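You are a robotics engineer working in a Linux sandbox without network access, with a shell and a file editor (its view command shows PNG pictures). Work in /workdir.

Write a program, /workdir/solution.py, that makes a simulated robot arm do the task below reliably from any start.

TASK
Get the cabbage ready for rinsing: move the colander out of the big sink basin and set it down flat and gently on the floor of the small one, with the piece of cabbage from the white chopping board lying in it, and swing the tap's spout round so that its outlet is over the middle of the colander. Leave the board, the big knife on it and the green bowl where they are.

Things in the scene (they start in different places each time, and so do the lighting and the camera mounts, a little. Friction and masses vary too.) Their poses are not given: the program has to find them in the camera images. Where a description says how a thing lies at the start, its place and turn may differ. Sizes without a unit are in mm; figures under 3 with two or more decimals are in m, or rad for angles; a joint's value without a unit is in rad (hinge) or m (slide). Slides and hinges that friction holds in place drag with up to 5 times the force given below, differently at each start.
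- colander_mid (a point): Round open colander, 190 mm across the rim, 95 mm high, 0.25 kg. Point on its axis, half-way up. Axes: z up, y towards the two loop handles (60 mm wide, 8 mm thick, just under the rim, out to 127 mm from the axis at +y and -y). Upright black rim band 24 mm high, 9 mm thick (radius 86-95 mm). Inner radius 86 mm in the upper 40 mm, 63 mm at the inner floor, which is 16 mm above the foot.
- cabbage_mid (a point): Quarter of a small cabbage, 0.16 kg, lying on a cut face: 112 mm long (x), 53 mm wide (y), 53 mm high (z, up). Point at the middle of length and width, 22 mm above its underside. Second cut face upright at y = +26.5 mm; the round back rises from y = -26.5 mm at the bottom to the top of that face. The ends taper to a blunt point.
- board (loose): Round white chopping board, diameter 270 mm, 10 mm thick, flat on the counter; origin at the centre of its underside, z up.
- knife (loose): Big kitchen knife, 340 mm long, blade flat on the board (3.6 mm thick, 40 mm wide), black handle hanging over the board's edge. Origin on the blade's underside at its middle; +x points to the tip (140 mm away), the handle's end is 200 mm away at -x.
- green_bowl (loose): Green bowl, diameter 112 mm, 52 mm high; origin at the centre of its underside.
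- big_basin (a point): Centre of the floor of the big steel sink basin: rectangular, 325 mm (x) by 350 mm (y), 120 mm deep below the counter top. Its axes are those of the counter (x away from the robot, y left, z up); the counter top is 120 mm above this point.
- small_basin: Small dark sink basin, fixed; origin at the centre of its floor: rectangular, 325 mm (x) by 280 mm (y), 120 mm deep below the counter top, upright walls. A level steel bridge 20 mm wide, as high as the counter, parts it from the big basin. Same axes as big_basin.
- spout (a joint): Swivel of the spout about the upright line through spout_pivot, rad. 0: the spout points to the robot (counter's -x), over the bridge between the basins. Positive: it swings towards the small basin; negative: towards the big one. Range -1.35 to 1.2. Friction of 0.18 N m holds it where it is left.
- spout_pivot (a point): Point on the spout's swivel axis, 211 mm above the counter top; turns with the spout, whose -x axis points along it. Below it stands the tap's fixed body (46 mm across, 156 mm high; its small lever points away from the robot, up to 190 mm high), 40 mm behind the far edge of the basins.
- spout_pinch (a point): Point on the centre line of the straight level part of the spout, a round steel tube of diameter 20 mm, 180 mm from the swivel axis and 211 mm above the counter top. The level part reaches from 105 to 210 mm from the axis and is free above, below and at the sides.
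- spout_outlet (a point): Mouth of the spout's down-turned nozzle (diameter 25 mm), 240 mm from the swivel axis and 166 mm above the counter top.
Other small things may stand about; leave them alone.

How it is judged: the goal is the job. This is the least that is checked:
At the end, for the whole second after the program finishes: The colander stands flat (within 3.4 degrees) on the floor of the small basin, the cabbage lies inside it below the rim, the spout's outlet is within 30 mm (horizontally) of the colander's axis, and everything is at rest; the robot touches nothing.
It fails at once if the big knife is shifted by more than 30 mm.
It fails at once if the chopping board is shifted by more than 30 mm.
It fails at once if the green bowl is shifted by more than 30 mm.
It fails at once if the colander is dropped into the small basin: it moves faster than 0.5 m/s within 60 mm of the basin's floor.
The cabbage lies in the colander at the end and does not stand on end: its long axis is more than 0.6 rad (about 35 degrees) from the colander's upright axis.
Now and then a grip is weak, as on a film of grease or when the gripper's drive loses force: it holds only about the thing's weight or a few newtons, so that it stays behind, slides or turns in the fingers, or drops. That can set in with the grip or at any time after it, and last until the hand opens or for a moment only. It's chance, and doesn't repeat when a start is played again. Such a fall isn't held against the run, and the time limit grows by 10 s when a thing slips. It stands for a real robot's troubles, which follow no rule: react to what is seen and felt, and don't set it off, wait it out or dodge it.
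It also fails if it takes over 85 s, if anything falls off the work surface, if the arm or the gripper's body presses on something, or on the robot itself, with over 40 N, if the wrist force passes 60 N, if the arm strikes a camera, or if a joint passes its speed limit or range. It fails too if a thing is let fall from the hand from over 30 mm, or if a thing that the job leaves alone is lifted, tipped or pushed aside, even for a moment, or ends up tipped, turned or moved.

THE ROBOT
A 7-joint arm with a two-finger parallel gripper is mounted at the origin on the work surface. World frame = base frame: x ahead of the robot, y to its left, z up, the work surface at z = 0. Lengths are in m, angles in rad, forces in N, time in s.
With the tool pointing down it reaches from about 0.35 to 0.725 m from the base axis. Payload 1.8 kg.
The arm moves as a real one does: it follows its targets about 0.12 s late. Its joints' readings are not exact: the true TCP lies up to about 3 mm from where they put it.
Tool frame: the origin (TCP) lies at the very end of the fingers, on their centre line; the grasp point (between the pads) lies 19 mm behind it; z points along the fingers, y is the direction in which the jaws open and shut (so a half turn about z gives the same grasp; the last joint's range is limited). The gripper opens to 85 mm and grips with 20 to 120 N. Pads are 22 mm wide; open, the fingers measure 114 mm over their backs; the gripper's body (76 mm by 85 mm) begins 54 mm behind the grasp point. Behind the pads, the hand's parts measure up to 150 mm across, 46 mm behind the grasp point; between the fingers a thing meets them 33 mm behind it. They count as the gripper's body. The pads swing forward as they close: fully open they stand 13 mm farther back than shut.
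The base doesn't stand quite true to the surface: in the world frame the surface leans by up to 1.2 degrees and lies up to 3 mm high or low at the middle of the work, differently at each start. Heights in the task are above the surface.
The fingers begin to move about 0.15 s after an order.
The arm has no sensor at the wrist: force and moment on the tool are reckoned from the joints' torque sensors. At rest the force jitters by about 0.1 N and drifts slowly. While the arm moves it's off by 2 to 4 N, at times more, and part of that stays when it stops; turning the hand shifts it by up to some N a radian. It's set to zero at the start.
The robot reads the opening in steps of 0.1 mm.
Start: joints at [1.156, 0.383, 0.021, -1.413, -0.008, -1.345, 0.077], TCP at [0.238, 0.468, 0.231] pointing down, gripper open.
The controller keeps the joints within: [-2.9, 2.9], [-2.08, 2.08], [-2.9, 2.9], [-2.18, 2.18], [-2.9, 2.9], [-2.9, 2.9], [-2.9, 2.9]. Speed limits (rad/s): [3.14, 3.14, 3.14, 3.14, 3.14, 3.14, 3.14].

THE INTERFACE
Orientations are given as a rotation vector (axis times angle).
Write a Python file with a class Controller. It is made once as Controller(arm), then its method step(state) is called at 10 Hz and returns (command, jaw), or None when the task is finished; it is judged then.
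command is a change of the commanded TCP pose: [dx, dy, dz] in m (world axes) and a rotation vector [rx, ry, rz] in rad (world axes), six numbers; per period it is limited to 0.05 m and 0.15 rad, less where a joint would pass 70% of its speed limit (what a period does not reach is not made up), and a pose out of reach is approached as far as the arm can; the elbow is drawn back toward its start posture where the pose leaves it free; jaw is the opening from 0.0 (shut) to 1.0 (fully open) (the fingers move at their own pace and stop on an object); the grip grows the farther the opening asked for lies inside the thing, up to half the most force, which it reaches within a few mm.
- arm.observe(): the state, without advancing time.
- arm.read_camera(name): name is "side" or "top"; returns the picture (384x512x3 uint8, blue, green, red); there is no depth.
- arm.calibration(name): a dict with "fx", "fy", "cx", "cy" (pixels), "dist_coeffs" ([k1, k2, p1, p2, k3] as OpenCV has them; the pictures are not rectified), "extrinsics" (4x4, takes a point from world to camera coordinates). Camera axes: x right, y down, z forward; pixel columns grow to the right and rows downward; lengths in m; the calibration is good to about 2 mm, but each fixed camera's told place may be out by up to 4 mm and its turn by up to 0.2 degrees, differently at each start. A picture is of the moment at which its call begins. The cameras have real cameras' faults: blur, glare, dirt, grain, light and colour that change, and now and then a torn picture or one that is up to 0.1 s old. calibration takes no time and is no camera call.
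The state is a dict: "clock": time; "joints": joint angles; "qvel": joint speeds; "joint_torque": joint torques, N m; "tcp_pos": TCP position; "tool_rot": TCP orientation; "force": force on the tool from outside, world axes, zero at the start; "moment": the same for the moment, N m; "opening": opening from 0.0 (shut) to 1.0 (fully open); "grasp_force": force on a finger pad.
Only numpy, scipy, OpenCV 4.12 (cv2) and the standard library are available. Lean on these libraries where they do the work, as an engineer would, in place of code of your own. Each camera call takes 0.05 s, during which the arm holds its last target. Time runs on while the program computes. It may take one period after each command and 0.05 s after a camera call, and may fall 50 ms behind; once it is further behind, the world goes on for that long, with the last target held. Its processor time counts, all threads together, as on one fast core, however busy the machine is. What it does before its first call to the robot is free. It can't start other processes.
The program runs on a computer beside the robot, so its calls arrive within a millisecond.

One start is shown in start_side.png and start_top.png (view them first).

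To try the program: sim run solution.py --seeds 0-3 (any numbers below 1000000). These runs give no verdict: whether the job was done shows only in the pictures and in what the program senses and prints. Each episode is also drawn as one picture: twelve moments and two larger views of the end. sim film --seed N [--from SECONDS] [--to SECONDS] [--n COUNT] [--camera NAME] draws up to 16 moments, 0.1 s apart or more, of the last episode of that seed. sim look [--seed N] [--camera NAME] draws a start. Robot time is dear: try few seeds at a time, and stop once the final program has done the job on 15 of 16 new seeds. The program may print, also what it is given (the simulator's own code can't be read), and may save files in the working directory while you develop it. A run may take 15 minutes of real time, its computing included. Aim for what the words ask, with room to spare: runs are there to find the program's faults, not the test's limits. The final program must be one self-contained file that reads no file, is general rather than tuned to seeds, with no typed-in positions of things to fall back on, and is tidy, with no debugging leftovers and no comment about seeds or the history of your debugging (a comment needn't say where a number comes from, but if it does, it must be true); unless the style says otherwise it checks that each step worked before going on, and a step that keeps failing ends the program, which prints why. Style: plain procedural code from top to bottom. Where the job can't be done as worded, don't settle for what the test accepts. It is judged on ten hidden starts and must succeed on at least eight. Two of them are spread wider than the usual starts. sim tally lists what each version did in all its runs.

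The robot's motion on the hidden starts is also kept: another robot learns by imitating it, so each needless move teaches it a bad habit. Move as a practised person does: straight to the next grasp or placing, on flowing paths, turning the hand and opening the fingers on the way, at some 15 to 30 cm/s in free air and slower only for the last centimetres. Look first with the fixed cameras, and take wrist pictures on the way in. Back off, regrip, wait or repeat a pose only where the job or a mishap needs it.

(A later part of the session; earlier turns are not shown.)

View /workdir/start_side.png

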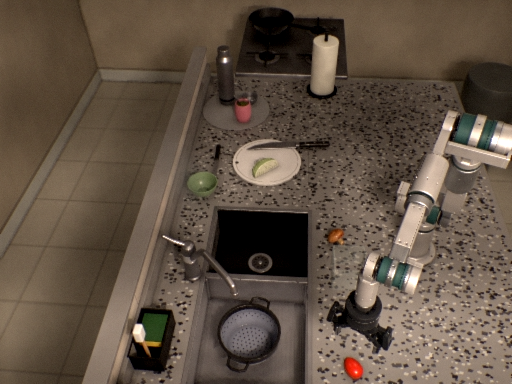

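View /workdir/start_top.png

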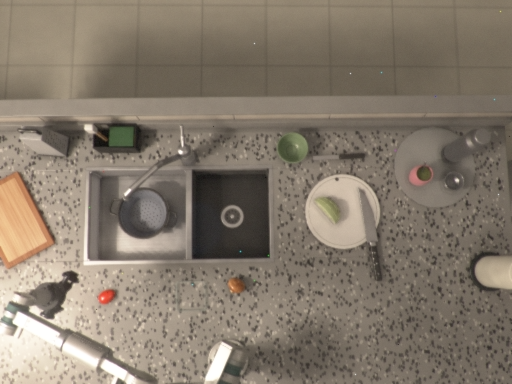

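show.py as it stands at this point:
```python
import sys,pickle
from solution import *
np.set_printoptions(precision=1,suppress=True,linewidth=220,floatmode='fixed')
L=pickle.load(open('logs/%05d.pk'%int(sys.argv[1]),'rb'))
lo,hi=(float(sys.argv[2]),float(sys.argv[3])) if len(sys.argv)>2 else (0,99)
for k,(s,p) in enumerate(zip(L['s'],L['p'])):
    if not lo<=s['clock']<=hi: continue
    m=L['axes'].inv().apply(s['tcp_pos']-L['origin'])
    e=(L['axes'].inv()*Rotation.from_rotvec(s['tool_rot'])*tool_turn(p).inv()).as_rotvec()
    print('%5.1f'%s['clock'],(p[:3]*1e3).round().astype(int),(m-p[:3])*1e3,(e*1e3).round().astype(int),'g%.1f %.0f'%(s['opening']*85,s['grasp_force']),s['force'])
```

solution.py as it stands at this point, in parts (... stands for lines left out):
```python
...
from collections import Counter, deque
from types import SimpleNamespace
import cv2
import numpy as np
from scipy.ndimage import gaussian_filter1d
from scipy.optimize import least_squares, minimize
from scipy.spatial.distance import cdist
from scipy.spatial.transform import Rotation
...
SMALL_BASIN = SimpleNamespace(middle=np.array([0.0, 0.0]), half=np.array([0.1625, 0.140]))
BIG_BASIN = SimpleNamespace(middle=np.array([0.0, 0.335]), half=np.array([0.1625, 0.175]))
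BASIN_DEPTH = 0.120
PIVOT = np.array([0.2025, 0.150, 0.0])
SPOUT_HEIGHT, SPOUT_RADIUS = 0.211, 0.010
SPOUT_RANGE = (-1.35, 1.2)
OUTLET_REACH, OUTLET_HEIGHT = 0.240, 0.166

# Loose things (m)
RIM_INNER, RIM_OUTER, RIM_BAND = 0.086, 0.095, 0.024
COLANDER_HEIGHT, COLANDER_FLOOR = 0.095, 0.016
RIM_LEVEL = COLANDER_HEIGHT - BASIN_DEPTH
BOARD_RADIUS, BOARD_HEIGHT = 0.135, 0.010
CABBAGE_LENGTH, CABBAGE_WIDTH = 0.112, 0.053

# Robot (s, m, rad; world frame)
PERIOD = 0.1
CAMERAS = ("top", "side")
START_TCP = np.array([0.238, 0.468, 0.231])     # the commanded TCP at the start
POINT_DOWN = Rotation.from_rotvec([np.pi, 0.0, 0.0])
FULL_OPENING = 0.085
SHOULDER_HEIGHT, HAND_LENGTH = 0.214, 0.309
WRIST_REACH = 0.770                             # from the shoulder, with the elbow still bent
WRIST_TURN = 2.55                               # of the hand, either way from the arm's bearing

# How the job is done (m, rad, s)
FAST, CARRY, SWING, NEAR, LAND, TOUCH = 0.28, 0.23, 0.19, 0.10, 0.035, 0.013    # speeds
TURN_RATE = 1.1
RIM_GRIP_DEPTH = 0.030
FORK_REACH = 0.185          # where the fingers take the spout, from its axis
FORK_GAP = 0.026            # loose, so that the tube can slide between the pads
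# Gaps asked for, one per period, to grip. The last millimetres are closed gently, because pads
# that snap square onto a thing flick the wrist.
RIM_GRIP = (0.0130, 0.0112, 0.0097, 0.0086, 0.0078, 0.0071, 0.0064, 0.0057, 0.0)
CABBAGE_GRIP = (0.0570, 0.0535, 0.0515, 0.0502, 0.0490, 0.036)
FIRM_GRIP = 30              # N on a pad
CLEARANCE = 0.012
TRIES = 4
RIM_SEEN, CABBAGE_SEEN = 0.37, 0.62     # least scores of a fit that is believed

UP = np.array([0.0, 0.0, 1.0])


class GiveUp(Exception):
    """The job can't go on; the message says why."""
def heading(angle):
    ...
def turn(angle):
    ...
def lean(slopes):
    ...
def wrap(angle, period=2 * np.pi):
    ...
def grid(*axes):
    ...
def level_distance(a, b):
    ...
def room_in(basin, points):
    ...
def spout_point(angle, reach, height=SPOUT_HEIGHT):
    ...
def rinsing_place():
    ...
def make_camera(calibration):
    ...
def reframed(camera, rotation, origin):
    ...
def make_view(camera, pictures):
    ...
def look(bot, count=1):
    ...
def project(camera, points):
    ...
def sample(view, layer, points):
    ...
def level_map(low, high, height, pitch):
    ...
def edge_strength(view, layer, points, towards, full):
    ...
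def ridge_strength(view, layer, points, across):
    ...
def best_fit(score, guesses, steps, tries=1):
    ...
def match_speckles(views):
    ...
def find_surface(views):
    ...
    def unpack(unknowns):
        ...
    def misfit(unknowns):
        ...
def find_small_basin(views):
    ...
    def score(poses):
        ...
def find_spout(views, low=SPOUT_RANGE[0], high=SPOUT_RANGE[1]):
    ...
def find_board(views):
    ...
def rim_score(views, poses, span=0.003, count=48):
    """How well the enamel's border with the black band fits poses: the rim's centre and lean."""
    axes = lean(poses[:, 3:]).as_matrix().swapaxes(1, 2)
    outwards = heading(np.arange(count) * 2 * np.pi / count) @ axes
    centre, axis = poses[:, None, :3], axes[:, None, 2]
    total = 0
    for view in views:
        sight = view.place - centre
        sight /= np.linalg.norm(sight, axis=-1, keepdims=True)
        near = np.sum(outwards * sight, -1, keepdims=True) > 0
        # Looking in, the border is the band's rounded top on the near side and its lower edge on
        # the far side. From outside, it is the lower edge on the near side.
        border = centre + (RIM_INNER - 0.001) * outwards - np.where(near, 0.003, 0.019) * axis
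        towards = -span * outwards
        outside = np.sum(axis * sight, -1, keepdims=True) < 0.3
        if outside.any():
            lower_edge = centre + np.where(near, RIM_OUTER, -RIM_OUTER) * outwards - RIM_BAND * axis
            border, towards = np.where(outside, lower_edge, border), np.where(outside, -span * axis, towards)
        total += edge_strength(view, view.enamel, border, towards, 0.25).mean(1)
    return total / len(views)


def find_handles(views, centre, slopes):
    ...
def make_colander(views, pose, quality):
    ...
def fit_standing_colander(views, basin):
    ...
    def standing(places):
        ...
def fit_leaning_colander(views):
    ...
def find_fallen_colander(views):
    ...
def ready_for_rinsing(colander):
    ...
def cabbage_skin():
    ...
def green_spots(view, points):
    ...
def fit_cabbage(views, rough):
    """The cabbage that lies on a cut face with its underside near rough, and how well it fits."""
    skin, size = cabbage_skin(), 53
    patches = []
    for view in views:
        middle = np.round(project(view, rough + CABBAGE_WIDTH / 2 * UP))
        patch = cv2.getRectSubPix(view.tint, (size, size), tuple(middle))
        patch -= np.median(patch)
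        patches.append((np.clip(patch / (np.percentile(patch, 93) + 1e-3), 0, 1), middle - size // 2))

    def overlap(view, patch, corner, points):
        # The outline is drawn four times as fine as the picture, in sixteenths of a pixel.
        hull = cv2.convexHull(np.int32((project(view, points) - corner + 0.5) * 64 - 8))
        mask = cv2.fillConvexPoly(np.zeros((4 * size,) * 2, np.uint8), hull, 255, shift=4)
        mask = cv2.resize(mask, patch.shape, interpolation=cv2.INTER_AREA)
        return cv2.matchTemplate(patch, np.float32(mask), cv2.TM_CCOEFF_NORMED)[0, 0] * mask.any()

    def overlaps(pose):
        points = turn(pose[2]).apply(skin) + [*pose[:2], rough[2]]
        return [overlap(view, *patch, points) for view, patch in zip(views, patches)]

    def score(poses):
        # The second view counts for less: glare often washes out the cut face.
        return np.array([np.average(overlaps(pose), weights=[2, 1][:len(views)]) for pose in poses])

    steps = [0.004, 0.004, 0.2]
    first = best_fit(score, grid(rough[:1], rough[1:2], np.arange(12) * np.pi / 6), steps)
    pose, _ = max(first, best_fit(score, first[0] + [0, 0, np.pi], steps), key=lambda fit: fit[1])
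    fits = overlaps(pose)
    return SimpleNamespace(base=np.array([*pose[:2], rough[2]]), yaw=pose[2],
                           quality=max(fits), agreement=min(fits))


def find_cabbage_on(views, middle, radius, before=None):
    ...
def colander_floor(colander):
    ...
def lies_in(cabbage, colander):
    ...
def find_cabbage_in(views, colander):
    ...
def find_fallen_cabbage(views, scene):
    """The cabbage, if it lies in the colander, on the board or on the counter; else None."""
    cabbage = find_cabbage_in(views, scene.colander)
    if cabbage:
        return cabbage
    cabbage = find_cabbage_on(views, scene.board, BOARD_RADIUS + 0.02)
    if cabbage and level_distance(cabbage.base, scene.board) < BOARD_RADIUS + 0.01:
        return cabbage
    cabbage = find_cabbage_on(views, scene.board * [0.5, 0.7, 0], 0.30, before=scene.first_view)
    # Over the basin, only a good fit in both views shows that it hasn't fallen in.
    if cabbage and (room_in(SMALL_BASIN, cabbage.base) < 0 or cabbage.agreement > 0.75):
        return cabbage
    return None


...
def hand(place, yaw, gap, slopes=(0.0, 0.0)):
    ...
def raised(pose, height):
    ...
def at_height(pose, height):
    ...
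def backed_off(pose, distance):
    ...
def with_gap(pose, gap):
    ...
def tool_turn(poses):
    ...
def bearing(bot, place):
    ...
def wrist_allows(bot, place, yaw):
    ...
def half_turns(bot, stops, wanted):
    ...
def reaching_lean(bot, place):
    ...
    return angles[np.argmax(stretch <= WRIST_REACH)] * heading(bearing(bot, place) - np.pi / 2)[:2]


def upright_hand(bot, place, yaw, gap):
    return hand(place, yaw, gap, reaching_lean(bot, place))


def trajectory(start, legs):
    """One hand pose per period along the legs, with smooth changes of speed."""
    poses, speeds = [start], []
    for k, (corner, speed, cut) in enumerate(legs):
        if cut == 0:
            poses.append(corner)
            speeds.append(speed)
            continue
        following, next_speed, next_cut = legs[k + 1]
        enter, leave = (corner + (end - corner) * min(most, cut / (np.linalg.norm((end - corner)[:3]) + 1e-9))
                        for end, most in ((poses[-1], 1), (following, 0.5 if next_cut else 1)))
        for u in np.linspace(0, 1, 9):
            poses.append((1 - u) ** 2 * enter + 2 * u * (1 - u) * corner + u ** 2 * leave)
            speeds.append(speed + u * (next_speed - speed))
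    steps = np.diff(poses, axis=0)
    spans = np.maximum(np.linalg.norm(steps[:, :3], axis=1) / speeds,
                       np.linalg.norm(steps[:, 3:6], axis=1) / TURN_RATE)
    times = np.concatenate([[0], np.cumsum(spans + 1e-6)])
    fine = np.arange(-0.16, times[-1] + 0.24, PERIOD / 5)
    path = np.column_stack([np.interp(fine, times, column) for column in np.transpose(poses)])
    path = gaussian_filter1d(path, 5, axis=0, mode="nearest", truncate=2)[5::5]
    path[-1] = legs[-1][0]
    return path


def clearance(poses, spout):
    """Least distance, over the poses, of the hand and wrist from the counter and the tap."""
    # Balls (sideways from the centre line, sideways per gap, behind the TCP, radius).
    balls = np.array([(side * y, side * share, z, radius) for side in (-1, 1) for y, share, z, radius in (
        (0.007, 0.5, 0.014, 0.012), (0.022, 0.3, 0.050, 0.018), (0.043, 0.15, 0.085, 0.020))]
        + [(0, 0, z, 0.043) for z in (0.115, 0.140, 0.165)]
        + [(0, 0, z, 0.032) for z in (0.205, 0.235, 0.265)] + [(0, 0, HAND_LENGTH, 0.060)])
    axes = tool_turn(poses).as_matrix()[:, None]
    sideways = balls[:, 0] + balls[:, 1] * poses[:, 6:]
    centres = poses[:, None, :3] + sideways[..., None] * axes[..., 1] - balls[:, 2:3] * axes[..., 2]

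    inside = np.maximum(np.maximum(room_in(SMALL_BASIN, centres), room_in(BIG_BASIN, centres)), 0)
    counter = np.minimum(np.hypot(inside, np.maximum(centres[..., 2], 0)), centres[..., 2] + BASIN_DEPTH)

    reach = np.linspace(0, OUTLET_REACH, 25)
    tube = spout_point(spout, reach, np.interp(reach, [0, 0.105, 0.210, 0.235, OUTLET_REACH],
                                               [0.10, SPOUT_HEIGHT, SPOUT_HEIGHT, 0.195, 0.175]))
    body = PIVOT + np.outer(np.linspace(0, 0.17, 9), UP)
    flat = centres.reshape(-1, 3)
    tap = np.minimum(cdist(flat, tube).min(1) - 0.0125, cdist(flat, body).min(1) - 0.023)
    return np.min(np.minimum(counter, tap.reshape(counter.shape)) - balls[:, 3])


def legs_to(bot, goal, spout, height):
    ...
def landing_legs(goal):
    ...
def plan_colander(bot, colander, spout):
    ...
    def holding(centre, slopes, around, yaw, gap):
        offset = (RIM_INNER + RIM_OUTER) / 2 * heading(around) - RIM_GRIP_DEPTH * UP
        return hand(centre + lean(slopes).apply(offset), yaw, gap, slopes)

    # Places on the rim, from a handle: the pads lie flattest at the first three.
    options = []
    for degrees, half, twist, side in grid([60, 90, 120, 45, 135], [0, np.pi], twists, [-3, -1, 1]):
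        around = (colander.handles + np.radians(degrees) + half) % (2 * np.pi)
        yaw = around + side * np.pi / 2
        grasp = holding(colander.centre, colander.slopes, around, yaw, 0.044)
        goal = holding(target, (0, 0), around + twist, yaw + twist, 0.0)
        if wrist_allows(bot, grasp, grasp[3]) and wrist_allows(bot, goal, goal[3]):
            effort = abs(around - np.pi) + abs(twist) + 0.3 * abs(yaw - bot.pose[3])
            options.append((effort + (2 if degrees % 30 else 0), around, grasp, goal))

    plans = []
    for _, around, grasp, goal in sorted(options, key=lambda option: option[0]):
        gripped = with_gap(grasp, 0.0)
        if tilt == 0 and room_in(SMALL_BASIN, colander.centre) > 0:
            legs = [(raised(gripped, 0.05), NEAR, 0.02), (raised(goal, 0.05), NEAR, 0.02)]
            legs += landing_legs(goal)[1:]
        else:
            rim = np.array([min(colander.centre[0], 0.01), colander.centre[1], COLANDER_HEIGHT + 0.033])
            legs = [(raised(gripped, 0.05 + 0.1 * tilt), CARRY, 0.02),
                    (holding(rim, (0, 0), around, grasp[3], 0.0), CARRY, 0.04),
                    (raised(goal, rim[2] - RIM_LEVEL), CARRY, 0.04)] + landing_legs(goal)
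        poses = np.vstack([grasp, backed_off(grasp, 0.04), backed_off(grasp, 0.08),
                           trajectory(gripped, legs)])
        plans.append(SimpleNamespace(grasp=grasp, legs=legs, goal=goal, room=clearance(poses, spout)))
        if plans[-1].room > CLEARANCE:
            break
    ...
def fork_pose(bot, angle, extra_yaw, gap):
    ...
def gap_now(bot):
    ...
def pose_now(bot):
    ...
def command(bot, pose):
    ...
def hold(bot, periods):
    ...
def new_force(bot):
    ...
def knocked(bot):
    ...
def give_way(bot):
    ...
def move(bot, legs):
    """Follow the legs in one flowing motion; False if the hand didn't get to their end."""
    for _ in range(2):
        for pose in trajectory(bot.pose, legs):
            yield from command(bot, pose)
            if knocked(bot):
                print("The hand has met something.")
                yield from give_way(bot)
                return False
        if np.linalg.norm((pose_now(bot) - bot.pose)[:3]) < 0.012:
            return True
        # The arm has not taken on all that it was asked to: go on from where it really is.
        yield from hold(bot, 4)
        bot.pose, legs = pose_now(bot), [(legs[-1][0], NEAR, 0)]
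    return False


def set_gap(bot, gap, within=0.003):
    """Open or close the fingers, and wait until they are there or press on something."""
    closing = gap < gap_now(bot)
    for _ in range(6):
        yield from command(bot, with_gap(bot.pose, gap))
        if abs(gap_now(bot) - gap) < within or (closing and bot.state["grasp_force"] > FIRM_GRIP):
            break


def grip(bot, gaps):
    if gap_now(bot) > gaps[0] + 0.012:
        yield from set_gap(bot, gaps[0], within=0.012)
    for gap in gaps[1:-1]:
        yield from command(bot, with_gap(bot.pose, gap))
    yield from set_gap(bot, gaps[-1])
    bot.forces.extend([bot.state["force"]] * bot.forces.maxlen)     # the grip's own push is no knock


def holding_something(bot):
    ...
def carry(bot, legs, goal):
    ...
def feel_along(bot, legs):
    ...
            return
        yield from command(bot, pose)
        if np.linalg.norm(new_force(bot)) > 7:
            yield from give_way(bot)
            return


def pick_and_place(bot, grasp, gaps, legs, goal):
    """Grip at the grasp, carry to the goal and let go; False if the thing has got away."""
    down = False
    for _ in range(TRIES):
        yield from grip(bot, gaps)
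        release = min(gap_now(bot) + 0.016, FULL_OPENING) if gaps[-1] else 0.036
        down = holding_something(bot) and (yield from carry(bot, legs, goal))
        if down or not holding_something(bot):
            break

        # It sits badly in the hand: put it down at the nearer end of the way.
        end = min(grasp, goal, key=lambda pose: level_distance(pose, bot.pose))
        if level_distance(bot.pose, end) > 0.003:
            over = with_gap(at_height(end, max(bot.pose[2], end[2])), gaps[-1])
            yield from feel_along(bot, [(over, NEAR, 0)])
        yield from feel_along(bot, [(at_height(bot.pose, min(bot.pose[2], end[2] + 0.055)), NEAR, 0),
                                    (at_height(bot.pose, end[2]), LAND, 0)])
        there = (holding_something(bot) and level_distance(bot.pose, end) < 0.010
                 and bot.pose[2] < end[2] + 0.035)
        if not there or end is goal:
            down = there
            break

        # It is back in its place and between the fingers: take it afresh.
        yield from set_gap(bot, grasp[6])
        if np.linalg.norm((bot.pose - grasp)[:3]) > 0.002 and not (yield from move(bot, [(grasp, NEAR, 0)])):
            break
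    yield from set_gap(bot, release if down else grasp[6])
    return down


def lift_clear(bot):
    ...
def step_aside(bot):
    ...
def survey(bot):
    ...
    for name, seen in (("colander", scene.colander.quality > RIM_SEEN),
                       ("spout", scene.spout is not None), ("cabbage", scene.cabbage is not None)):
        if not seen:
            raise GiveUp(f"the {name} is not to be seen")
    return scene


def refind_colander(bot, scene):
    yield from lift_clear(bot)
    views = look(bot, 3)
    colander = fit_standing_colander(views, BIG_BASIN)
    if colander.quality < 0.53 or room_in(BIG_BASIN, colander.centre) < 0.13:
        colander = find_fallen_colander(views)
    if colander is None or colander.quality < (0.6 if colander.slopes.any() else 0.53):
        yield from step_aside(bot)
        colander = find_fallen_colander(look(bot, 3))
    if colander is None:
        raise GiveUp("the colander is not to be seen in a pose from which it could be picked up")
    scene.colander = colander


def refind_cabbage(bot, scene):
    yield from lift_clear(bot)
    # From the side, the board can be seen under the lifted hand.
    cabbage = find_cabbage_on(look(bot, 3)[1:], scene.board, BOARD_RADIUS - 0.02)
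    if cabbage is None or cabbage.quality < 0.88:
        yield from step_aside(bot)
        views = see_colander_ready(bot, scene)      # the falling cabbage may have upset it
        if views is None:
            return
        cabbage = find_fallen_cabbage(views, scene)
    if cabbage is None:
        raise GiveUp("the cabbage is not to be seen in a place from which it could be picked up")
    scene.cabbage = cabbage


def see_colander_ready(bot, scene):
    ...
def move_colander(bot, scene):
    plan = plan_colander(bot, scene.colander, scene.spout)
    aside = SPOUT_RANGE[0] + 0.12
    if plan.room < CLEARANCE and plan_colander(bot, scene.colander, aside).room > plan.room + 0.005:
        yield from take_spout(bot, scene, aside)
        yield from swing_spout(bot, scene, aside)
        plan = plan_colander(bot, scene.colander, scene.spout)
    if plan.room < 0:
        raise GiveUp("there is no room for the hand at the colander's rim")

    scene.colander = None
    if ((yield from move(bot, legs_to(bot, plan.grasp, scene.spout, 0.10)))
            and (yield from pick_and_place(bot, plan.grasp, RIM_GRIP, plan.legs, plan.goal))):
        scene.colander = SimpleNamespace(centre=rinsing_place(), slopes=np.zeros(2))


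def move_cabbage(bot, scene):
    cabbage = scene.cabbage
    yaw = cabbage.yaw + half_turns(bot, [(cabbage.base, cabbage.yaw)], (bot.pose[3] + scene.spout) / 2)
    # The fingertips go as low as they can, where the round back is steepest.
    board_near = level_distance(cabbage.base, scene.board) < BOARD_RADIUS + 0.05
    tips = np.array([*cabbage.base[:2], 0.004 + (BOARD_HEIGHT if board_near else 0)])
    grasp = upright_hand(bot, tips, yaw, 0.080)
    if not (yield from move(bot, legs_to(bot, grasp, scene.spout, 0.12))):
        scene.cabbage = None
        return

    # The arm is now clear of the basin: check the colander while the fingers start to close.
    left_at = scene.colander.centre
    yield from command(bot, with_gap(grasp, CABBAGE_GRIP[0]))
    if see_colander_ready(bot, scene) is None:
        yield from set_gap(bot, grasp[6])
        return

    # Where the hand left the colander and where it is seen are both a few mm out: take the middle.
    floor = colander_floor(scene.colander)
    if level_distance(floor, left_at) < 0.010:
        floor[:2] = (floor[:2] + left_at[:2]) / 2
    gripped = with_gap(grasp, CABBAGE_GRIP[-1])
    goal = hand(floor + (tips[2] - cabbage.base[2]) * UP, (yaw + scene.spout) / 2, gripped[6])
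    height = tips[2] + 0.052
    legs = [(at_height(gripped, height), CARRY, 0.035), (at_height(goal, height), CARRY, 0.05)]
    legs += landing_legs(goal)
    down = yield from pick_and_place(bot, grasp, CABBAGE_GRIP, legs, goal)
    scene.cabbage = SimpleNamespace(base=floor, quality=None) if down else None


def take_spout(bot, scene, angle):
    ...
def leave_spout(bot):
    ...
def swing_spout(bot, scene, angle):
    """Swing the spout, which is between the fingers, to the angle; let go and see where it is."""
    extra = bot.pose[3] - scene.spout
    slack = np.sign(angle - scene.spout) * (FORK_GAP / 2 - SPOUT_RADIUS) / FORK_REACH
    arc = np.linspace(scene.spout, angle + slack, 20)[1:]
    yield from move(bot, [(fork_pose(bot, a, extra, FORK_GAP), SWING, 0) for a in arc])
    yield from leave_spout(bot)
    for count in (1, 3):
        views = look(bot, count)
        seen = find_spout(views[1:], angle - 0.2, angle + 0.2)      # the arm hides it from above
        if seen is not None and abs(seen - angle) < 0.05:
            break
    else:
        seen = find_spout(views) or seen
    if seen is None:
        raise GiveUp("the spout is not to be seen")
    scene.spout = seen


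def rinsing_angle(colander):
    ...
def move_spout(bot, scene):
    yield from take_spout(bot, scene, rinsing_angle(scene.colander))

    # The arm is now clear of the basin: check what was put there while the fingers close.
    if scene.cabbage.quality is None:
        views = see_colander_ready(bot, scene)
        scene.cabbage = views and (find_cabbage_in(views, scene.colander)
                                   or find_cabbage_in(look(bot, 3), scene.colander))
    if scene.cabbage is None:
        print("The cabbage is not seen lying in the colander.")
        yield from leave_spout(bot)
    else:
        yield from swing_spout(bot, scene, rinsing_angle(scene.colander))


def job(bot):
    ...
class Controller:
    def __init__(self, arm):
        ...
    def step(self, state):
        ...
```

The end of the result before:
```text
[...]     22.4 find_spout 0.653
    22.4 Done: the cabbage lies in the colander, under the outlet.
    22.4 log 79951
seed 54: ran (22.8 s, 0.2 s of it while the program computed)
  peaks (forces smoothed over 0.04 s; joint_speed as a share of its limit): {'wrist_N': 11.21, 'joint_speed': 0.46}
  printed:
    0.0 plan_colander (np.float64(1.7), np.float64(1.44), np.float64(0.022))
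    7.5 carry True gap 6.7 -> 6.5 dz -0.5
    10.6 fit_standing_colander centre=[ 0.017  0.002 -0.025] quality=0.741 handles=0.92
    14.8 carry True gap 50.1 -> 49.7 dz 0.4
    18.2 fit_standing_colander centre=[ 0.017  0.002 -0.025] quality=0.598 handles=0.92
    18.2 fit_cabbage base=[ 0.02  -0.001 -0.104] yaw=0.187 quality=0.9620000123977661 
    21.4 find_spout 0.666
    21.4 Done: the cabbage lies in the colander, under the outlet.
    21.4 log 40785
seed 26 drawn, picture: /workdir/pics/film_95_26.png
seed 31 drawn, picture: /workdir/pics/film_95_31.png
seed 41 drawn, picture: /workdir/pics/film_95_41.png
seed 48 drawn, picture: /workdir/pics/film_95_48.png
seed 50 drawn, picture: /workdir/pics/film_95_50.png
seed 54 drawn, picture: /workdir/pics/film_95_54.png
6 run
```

```bash
cd /workdir; python3 show.py 43473 20.8 23.2; echo; python3 show.py 43473 11.2 16 | awk '{print $1,$(NF-4),$(NF-3),$(NF-2),$(NF-1),$NF}' | awk 'NR<12||NR%4==0'; python3 - <<'E'
import pickle,numpy as np,glob
from solution import *
for f in (43473,70825,90352,94285,79951,40785):
    L=pickle.load(open(f'logs/{f}.pk','rb'));Q=np.array([s['joints'] for s in L['s']]);V=np.array([s['qvel'] for s in L['s']])
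    P=np.array(L['p']);sp=L['scene'] 
    print(f,np.abs(Q).max(0).round(2),Q[:,3].max().round(2),np.abs(V).max(0).round(1))
E
```

View /workdir/pics/film_95_31.png

```text
 20.9 [ 34  75 190] [-14.0  31.0  -2.8] [  18   19 -118] g26.0 2 [-3.8  5.3 -2.9]
 21.0 [ 43  58 190] [-17.1  28.9  -2.9] [  15   21 -108] g26.0 2 [-6.2  2.8 -2.3]
 21.1 [ 51  45 190] [-17.1  24.5  -2.6] [ 11  19 -94] g26.0 2 [-4.5  3.3 -2.0]
 21.2 [ 57  37 190] [-14.3  16.8  -2.4] [  7  17 -65] g26.0 2 [-3.8  3.7 -2.1]
 21.3 [ 59  34 190] [-10.5   9.8  -2.4] [  8  16 -35] g26.0 2 [-4.1  2.5 -2.0]
 21.4 [ 59  34 190] [-7.4  5.0 -2.3] [  8  15 -19] g26.0 2 [-5.2  2.9 -2.3]
 21.5 [ 59  34 190] [-5.2  3.7 -1.7] [ 5 12 -8] g26.0 2 [-5.5  2.2 -2.2]
 21.6 [ 59  34 190] [-3.6  4.8 -0.8] [ 7  8 -5] g26.0 2 [-4.6  2.6 -2.9]
 21.7 [ 59  34 190] [-2.4  2.9 -0.7] [ 4  6 -7] g26.0 2 [-3.6  2.4 -4.4]
 21.8 [ 57  36 189] [ 0.4 -0.4  0.1] [ 0 -1 -2] g26.0 2 [-4.3  2.5 -4.8]
 21.9 [ 58  35 190] [ 0.5 -0.3  0.2] [ 0 -1 -4] g26.0 2 [-3.5  3.0 -5.0]
 22.0 [ 58  34 190] [ 0.9 -0.6  0.4] [ 0 -2 -4] g26.0 2 [-3.3  3.2 -4.9]
 22.1 [ 59  34 190] [ 1.5 -1.3  0.7] [-1 -4 -3] g26.0 2 [-2.4  2.3 -4.7]
 22.2 [ 59  34 190] [ 2.0 -1.8  0.8] [-2 -5 -2] g26.0 2 [-2.7  2.2 -4.9]
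 22.3 [ 59  34 190] [ 3.8 -4.4  1.9] [-11 -11   1] g32.0 1 [ 1.3  2.3 -2.5]
 22.4 [ 59  34 190] [ 5.0 -9.5  3.2] [-18 -15  -3] g46.6 0 [ 1.5  1.4 -1.2]
 22.5 [ 59  34 190] [  4.3 -11.4   3.1] [-18 -13  -7] g50.0 0 [ 2.0 -0.3 -0.2]
 22.6 [ 59  34 194] [ 3.2 -6.1 -1.4] [ -7 -10  -5] g50.0 0 [ 0.9 -0.5 -2.2]
 22.7 [ 59  34 207] [  2.3  -3.2 -11.3] [-7 -4  0] g50.0 0 [ 1.5 -0.3 -1.9]
 22.8 [ 59  34 229] [  2.1  -1.3 -23.3] [-4  0  1] g50.0 0 [ 1.8 -0.7 -2.6]
 22.9 [ 59  34 250] [  2.7  -2.3 -24.9] [-7 -1  0] g50.0 0 [ 0.5 -0.1 -1.8]
 23.0 [ 59  34 262] [  3.1  -4.0 -16.5] [-9 -4 -2] g50.0 0 [ 0.9  0.0 -1.9]
 23.1 [ 59  34 265] [ 3.0 -5.4 -7.2] [-9 -4 -4] g50.0 0 [ 0.9  0.8 -1.5]

11.4 g60.4 0 [2.6 1.5 0.6]
11.5 0 [ 1.4 1.5 -0.8]
11.6 g53.7 0 [1.1 1.8 0.0]
11.7 g51.6 1 [1.4 1.6 0.8]
11.8 g50.6 20 [1.6 1.6 5.8]
11.9 g49.9 42 [1.2 0.8 7.4]
12.0 g49.4 61 [1.5 0.8 6.0]
12.1 61 [ 0.6 0.9 -4.0]
12.2 61 [ 0.8 2.2 -4.8]
12.3 61 [ 0.1 -0.3 -3.4]
12.4 61 [ 1.3 1.2 -3.4]
12.5 61 [ 0.3 0.3 -2.8]
12.9 g49.3 61 [-0.5 -1.7 -3.2]
13.3 g49.3 61 [-0.6 0.4 -2.2]
13.7 61 [ 1.0 0.1 -4.8]
14.1 61 [ 1.5 -0.2 -1.8]
14.5 g49.3 61 [-0.6 0.1 -2.1]
14.9 61 [ 0.3 -0.8 -2.8]
15.3 61 [ 0.6 -0.4 -3.3]
15.7 g49.3 61 [-0.3 1.3 -2.5]
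43473 [1.16 0.97 0.19 1.95 0.14 1.64 2.06] -0.78 [0.6 0.5 0.2 0.8 0.3 0.7 1.7]
70825 [1.15 0.9  0.17 1.92 0.14 1.59 1.98] -0.88 [0.6 0.5 0.2 0.7 0.3 0.7 1.4]
90352 [1.15 0.86 0.41 1.87 0.29 1.64 2.3 ] -0.8 [0.5 0.5 0.2 0.7 0.2 0.7 1.4]
94285 [1.15 0.88 0.27 1.9  0.18 1.6  1.31] -0.9 [0.5 0.5 0.2 0.7 0.2 0.7 1.4]
79951 [1.16 0.86 0.42 1.87 0.28 1.66 2.34] -0.77 [0.5 0.5 0.3 0.7 0.2 0.7 1.3]
40785 [1.16 0.85 0.23 1.97 0.2  1.64 2.12] -0.71 [0.6 0.5 0.2 0.8 0.2 0.7 1.5]
```

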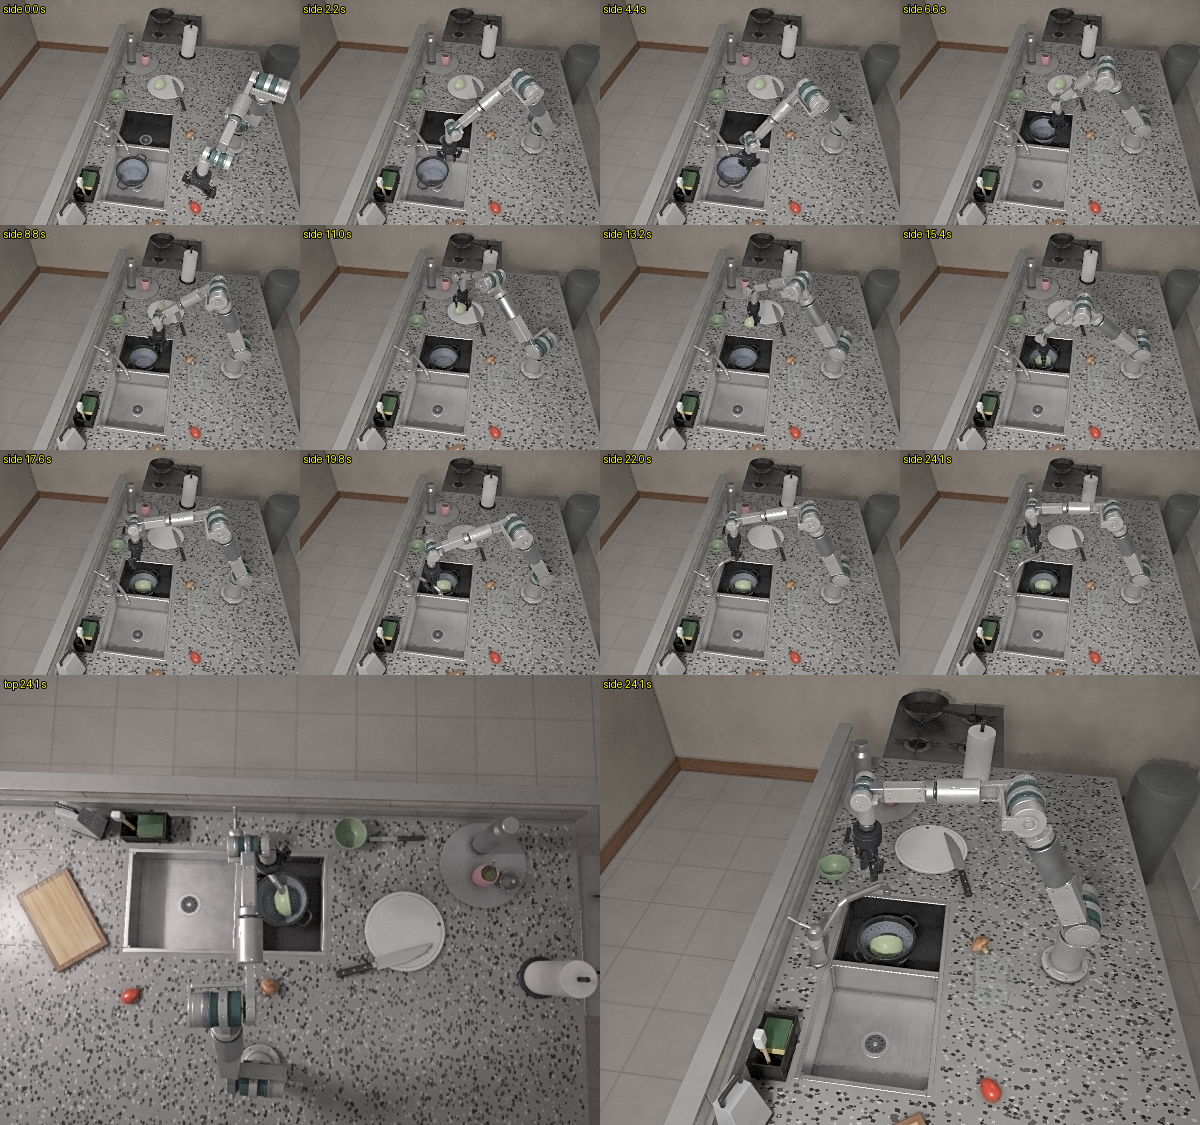

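```bash
cd /workdir; python3 - <<'E'
s=open('solution.py').read()
def rep(a,b):
    global s
    assert s.count(a)==1,(s.count(a),a); s=s.replace(a,b)
def between(a,b,new):
    global s
    i=s.index(a);j=s.index(b,i); s=s[:i]+new+s[j:]
between("        if np.linalg.norm((pose_now(bot) - bot.pose)[:3]) < 0.012:","    return False\n\n\ndef set_gap",'''        for _ in range(6):
            if np.linalg.norm((pose_now(bot) - bot.pose)[:3]) < 0.010:
                return True
            yield from hold(bot, 1)
        # The arm has not taken on all that it was asked to: go on from where it really is.
        bot.pose, legs = pose_now(bot), [(legs[-1][0], NEAR, 0)]
''')
between("    yield from move(bot, [(fork_pose(bot, a, extra","    if seen is None:\n        raise GiveUp(\"the spout",'''    speeds = [SWING] * (len(arc) - 1) + [NEAR / 2]
    yield from move(bot, [(fork_pose(bot, a, extra, FORK_GAP), v, 0) for a, v in zip(arc, speeds)])
    yield from leave_spout(bot)

    # From above, the arm hides the spout: use the side camera.
    seen = find_spout(look(bot)[1:], angle - 0.2, angle + 0.2)
    if seen is None or abs(seen - angle) > 0.06:
        seen = find_spout(look(bot, 3)[1:])
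''')
rep("def pick_and_place(bot, grasp, gaps, legs, goal):","def pick_and_place(bot, grasp, gaps, legs, goal, release):")
rep("        release = min(gap_now(bot) + 0.016, FULL_OPENING) if gaps[-1] else 0.036\n","")
rep('''    if ((yield from move(bot, legs_to(bot, plan.grasp, scene.spout, 0.10)))
            and (yield from pick_and_place(bot, plan.grasp, RIM_GRIP, plan.legs, plan.goal))):
''','''    if not (yield from move(bot, legs_to(bot, plan.grasp, scene.spout, 0.10))):
        return
    if (yield from pick_and_place(bot, plan.grasp, RIM_GRIP, plan.legs, plan.goal, release=0.036)):
''')
rep("CABBAGE_GRIP, legs, goal)","CABBAGE_GRIP, legs, goal, release=0.066)")
rep('''    scene.cabbage = SimpleNamespace(base=floor, quality=None) if down else None
''','''    scene.cabbage = SimpleNamespace(base=floor, seen=False) if down else None
''')
rep("if scene.cabbage.quality is None:","if not scene.cabbage.seen:")
rep('''yaw=pose[2],
                           quality=max''','''yaw=pose[2], seen=True,
                           quality=max''')
rep('''        if np.linalg.norm((bot.pose - grasp)[:3]) > 0.002 and not (yield from move(bot, [(grasp, NEAR, 0)])):
            break
''','''        away = np.linalg.norm((bot.pose - grasp)[:3]) > 0.002
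        if away and not (yield from move(bot, [(grasp, NEAR, 0)])):
            break
''')
rep('''        poses = np.vstack([grasp, backed_off(grasp, 0.04), backed_off(grasp, 0.08),
                           trajectory(gripped, legs)])
        plans.append(SimpleNamespace(grasp=grasp, legs=legs, goal=goal, room=clearance(poses, spout)))
        if plans[-1].room > CLEARANCE:
''','''        way_in = [backed_off(grasp, distance) for distance in (0, 0.04, 0.08, 0.12)]
        room = clearance(np.vstack([way_in, trajectory(gripped, legs)]), spout)
        plans.append(SimpleNamespace(grasp=grasp, legs=legs, goal=goal, room=room))
        if room > CLEARANCE:
''')
between("        enter, leave = (corner","        for u in np.linspace(0, 1, 9)",'''        enter = part_way(corner, poses[-1], cut, 1)
        leave = part_way(corner, following, cut, 0.5 if next_cut else 1)
''')
rep('''def trajectory(start''','''def part_way(start, end, distance, most):
    """The pose at the distance from start towards end, but at most that share of the way."""
    return start + (end - start) * min(most, distance / (np.linalg.norm((end - start)[:3]) + 1e-9))


def trajectory(start''')
between("    # Balls (sideways","    inside = np.maximum",'''    side, per_gap, behind, radius = HAND_BALLS.T
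    axes = tool_turn(poses).as_matrix()[:, None]
    sideways = (side + per_gap * poses[:, 6:])[..., None]
    centres = poses[:, None, :3] + sideways * axes[..., 1] - behind[:, None] * axes[..., 2]

''')
rep("- balls[:, 3])","- radius)")
rep('''    counter = np.minimum(np.hypot(inside, np.maximum(centres[..., 2], 0)), centres[..., 2] + BASIN_DEPTH)
''','''    height = centres[..., 2]
    counter = np.minimum(np.hypot(inside, np.maximum(height, 0)), height + BASIN_DEPTH)
''')
rep('''
# How the job is done''','''# Balls that stand for fingers, body and wrist: offset to the side, its growth with the gap,
# distance behind the TCP, radius.
HAND_BALLS = np.array([
    (0.007, 0.50, 0.014, 0.012), (-0.007, -0.50, 0.014, 0.012),
    (0.022, 0.30, 0.050, 0.018), (-0.022, -0.30, 0.050, 0.018),
    (0.043, 0.15, 0.085, 0.020), (-0.043, -0.15, 0.085, 0.020),
    (0, 0, 0.115, 0.043), (0, 0, 0.140, 0.043), (0, 0, 0.165, 0.043),
    (0, 0, 0.205, 0.032), (0, 0, 0.235, 0.032), (0, 0, 0.265, 0.032), (0, 0, HAND_LENGTH, 0.060)])

# How the job is done''')
between("def refind_colander","def refind_cabbage",'''def refind_colander(bot, scene):
    yield from lift_clear(bot)
    views = look(bot, 3)
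    colander = fit_standing_colander(views, BIG_BASIN)
    # Near a wall, a handle may have caught on the edge.
    if colander.quality < RIM_PLAIN or room_in(BIG_BASIN, colander.centre) < HANDLE_REACH:
        colander = find_fallen_colander(views)
    if colander is None or colander.quality < RIM_PLAIN + 0.07 * colander.slopes.any():
        yield from step_aside(bot)
        colander = find_fallen_colander(look(bot, 3))
    if colander is None:
        raise GiveUp("the colander is not to be seen in a pose from which it could be picked up")
    scene.colander = colander


''')
rep("cabbage.quality < 0.88","cabbage.quality < CABBAGE_PLAIN")
between("RIM_SEEN, CABBAGE_SEEN","\nUP = ",'''
# Scores of a fit: the least that is believed, and what will do while the arm may be in the way
RIM_SEEN, RIM_PLAIN = 0.37, 0.53
CABBAGE_SEEN, CABBAGE_PLAIN = 0.62, 0.88
''')
rep("COLANDER_HEIGHT, COLANDER_FLOOR = 0.095, 0.016","COLANDER_HEIGHT, COLANDER_FLOOR, HANDLE_REACH = 0.095, 0.016, 0.130")
rep('''            border, towards = np.where(outside, lower_edge, border), np.where(outside, -span * axis, towards)
''','''            border = np.where(outside, lower_edge, border)
            towards = np.where(outside, -span * axis, towards)
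''')
rep('''    cabbage = find_cabbage_on(views, scene.board * [0.5, 0.7, 0], 0.30, before=scene.first_view)
''','''    on_the_way = scene.board * [0.6, 0.6, 0]
    cabbage = find_cabbage_on(views, on_the_way, 0.30, before=scene.first_view)
''')
rep('''def grip(bot, gaps):
''','''def grip(bot, gaps):
    """Close quickly to the first of the gaps, then step through the others."""
''')
open('solution.py','w').write(s)
E
awk 'length>104{print FILENAME":"NR": "length}' solution.py; python3 -m pyflakes solution.py 2>&1 | head
cat > t7.py <<'E'
from solution import *
import time
rng=np.random.default_rng(1);N=0;aside=0;bad=0;hi=0;mins=[];ts=[];far=[]
for i in range(400):
    org=np.array([rng.uniform(.49,.555),rng.uniform(-.08,.02),0]);ax=turn(rng.uniform(-.07,.07))
    bot=SimpleNamespace(base=ax.inv().apply(-org),pose=hand(ax.inv().apply(START_TCP-org),1.1-ax.as_rotvec()[2],.085))
    c=SimpleNamespace(centre=np.array([rng.uniform(-.02,.066),rng.uniform(.28,.385),RIM_LEVEL]),slopes=np.zeros(2),handles=rng.uniform(.65,2.5))
    sp=rng.uniform(-1.25,-.65)
    t=time.time();p=plan_colander(bot,c,sp);ts.append(time.time()-t)
    if p.room<CLEARANCE:
        aside+=1;q=plan_colander(bot,c,-1.23);bad+=max(q.room,p.room)<.005;continue
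    legs=legs_to(bot,p.grasp,sp,.1);hi+=len(legs)>3
    a=clearance(trajectory(bot.pose,legs),sp)
    start=hand([.015,0,-.1],rng.uniform(-1.2,.4),.066);fork=fork_pose(bot,sp,0,.06);above=backed_off(fork,.085)
    half=np.array([*(start[:2]+above[:2])/2,above[2]+.005,*(start[3:]+above[3:])/2])
    T=trajectory(start,[(at_height(start,.1),FAST,.09),(half,FAST,.1),(above,FAST,.04),(fork,.13,0)])
    W=ax.apply(T[:,:3]+.309*lean(T[:,4:6]).apply(UP))+org-[0,0,.214];d=np.linalg.norm(W,axis=1)
    el=np.arccos(np.clip((d**2-.4412**2-.3666**2)/(2*.4412*.3666),-1,1))
    mins.append((a,clearance(T,sp),d.max(),np.abs(np.diff(el)).max()*10))
m=np.array(mins);print('aside',aside,'bad',bad,'high',hi,'min clear',m[:,:2].min(0),'reach,elbow rate',m[:,2:].max(0),'t',max(ts))
E
python3 t7.py
```

```text
solution.py:542: 105
solution.py:969: 105
aside 11 bad 0 high 4 min clear [0.00095782 0.01280301] reach,elbow rate [0.7589774  0.86952642] t 0.05338621139526367
```

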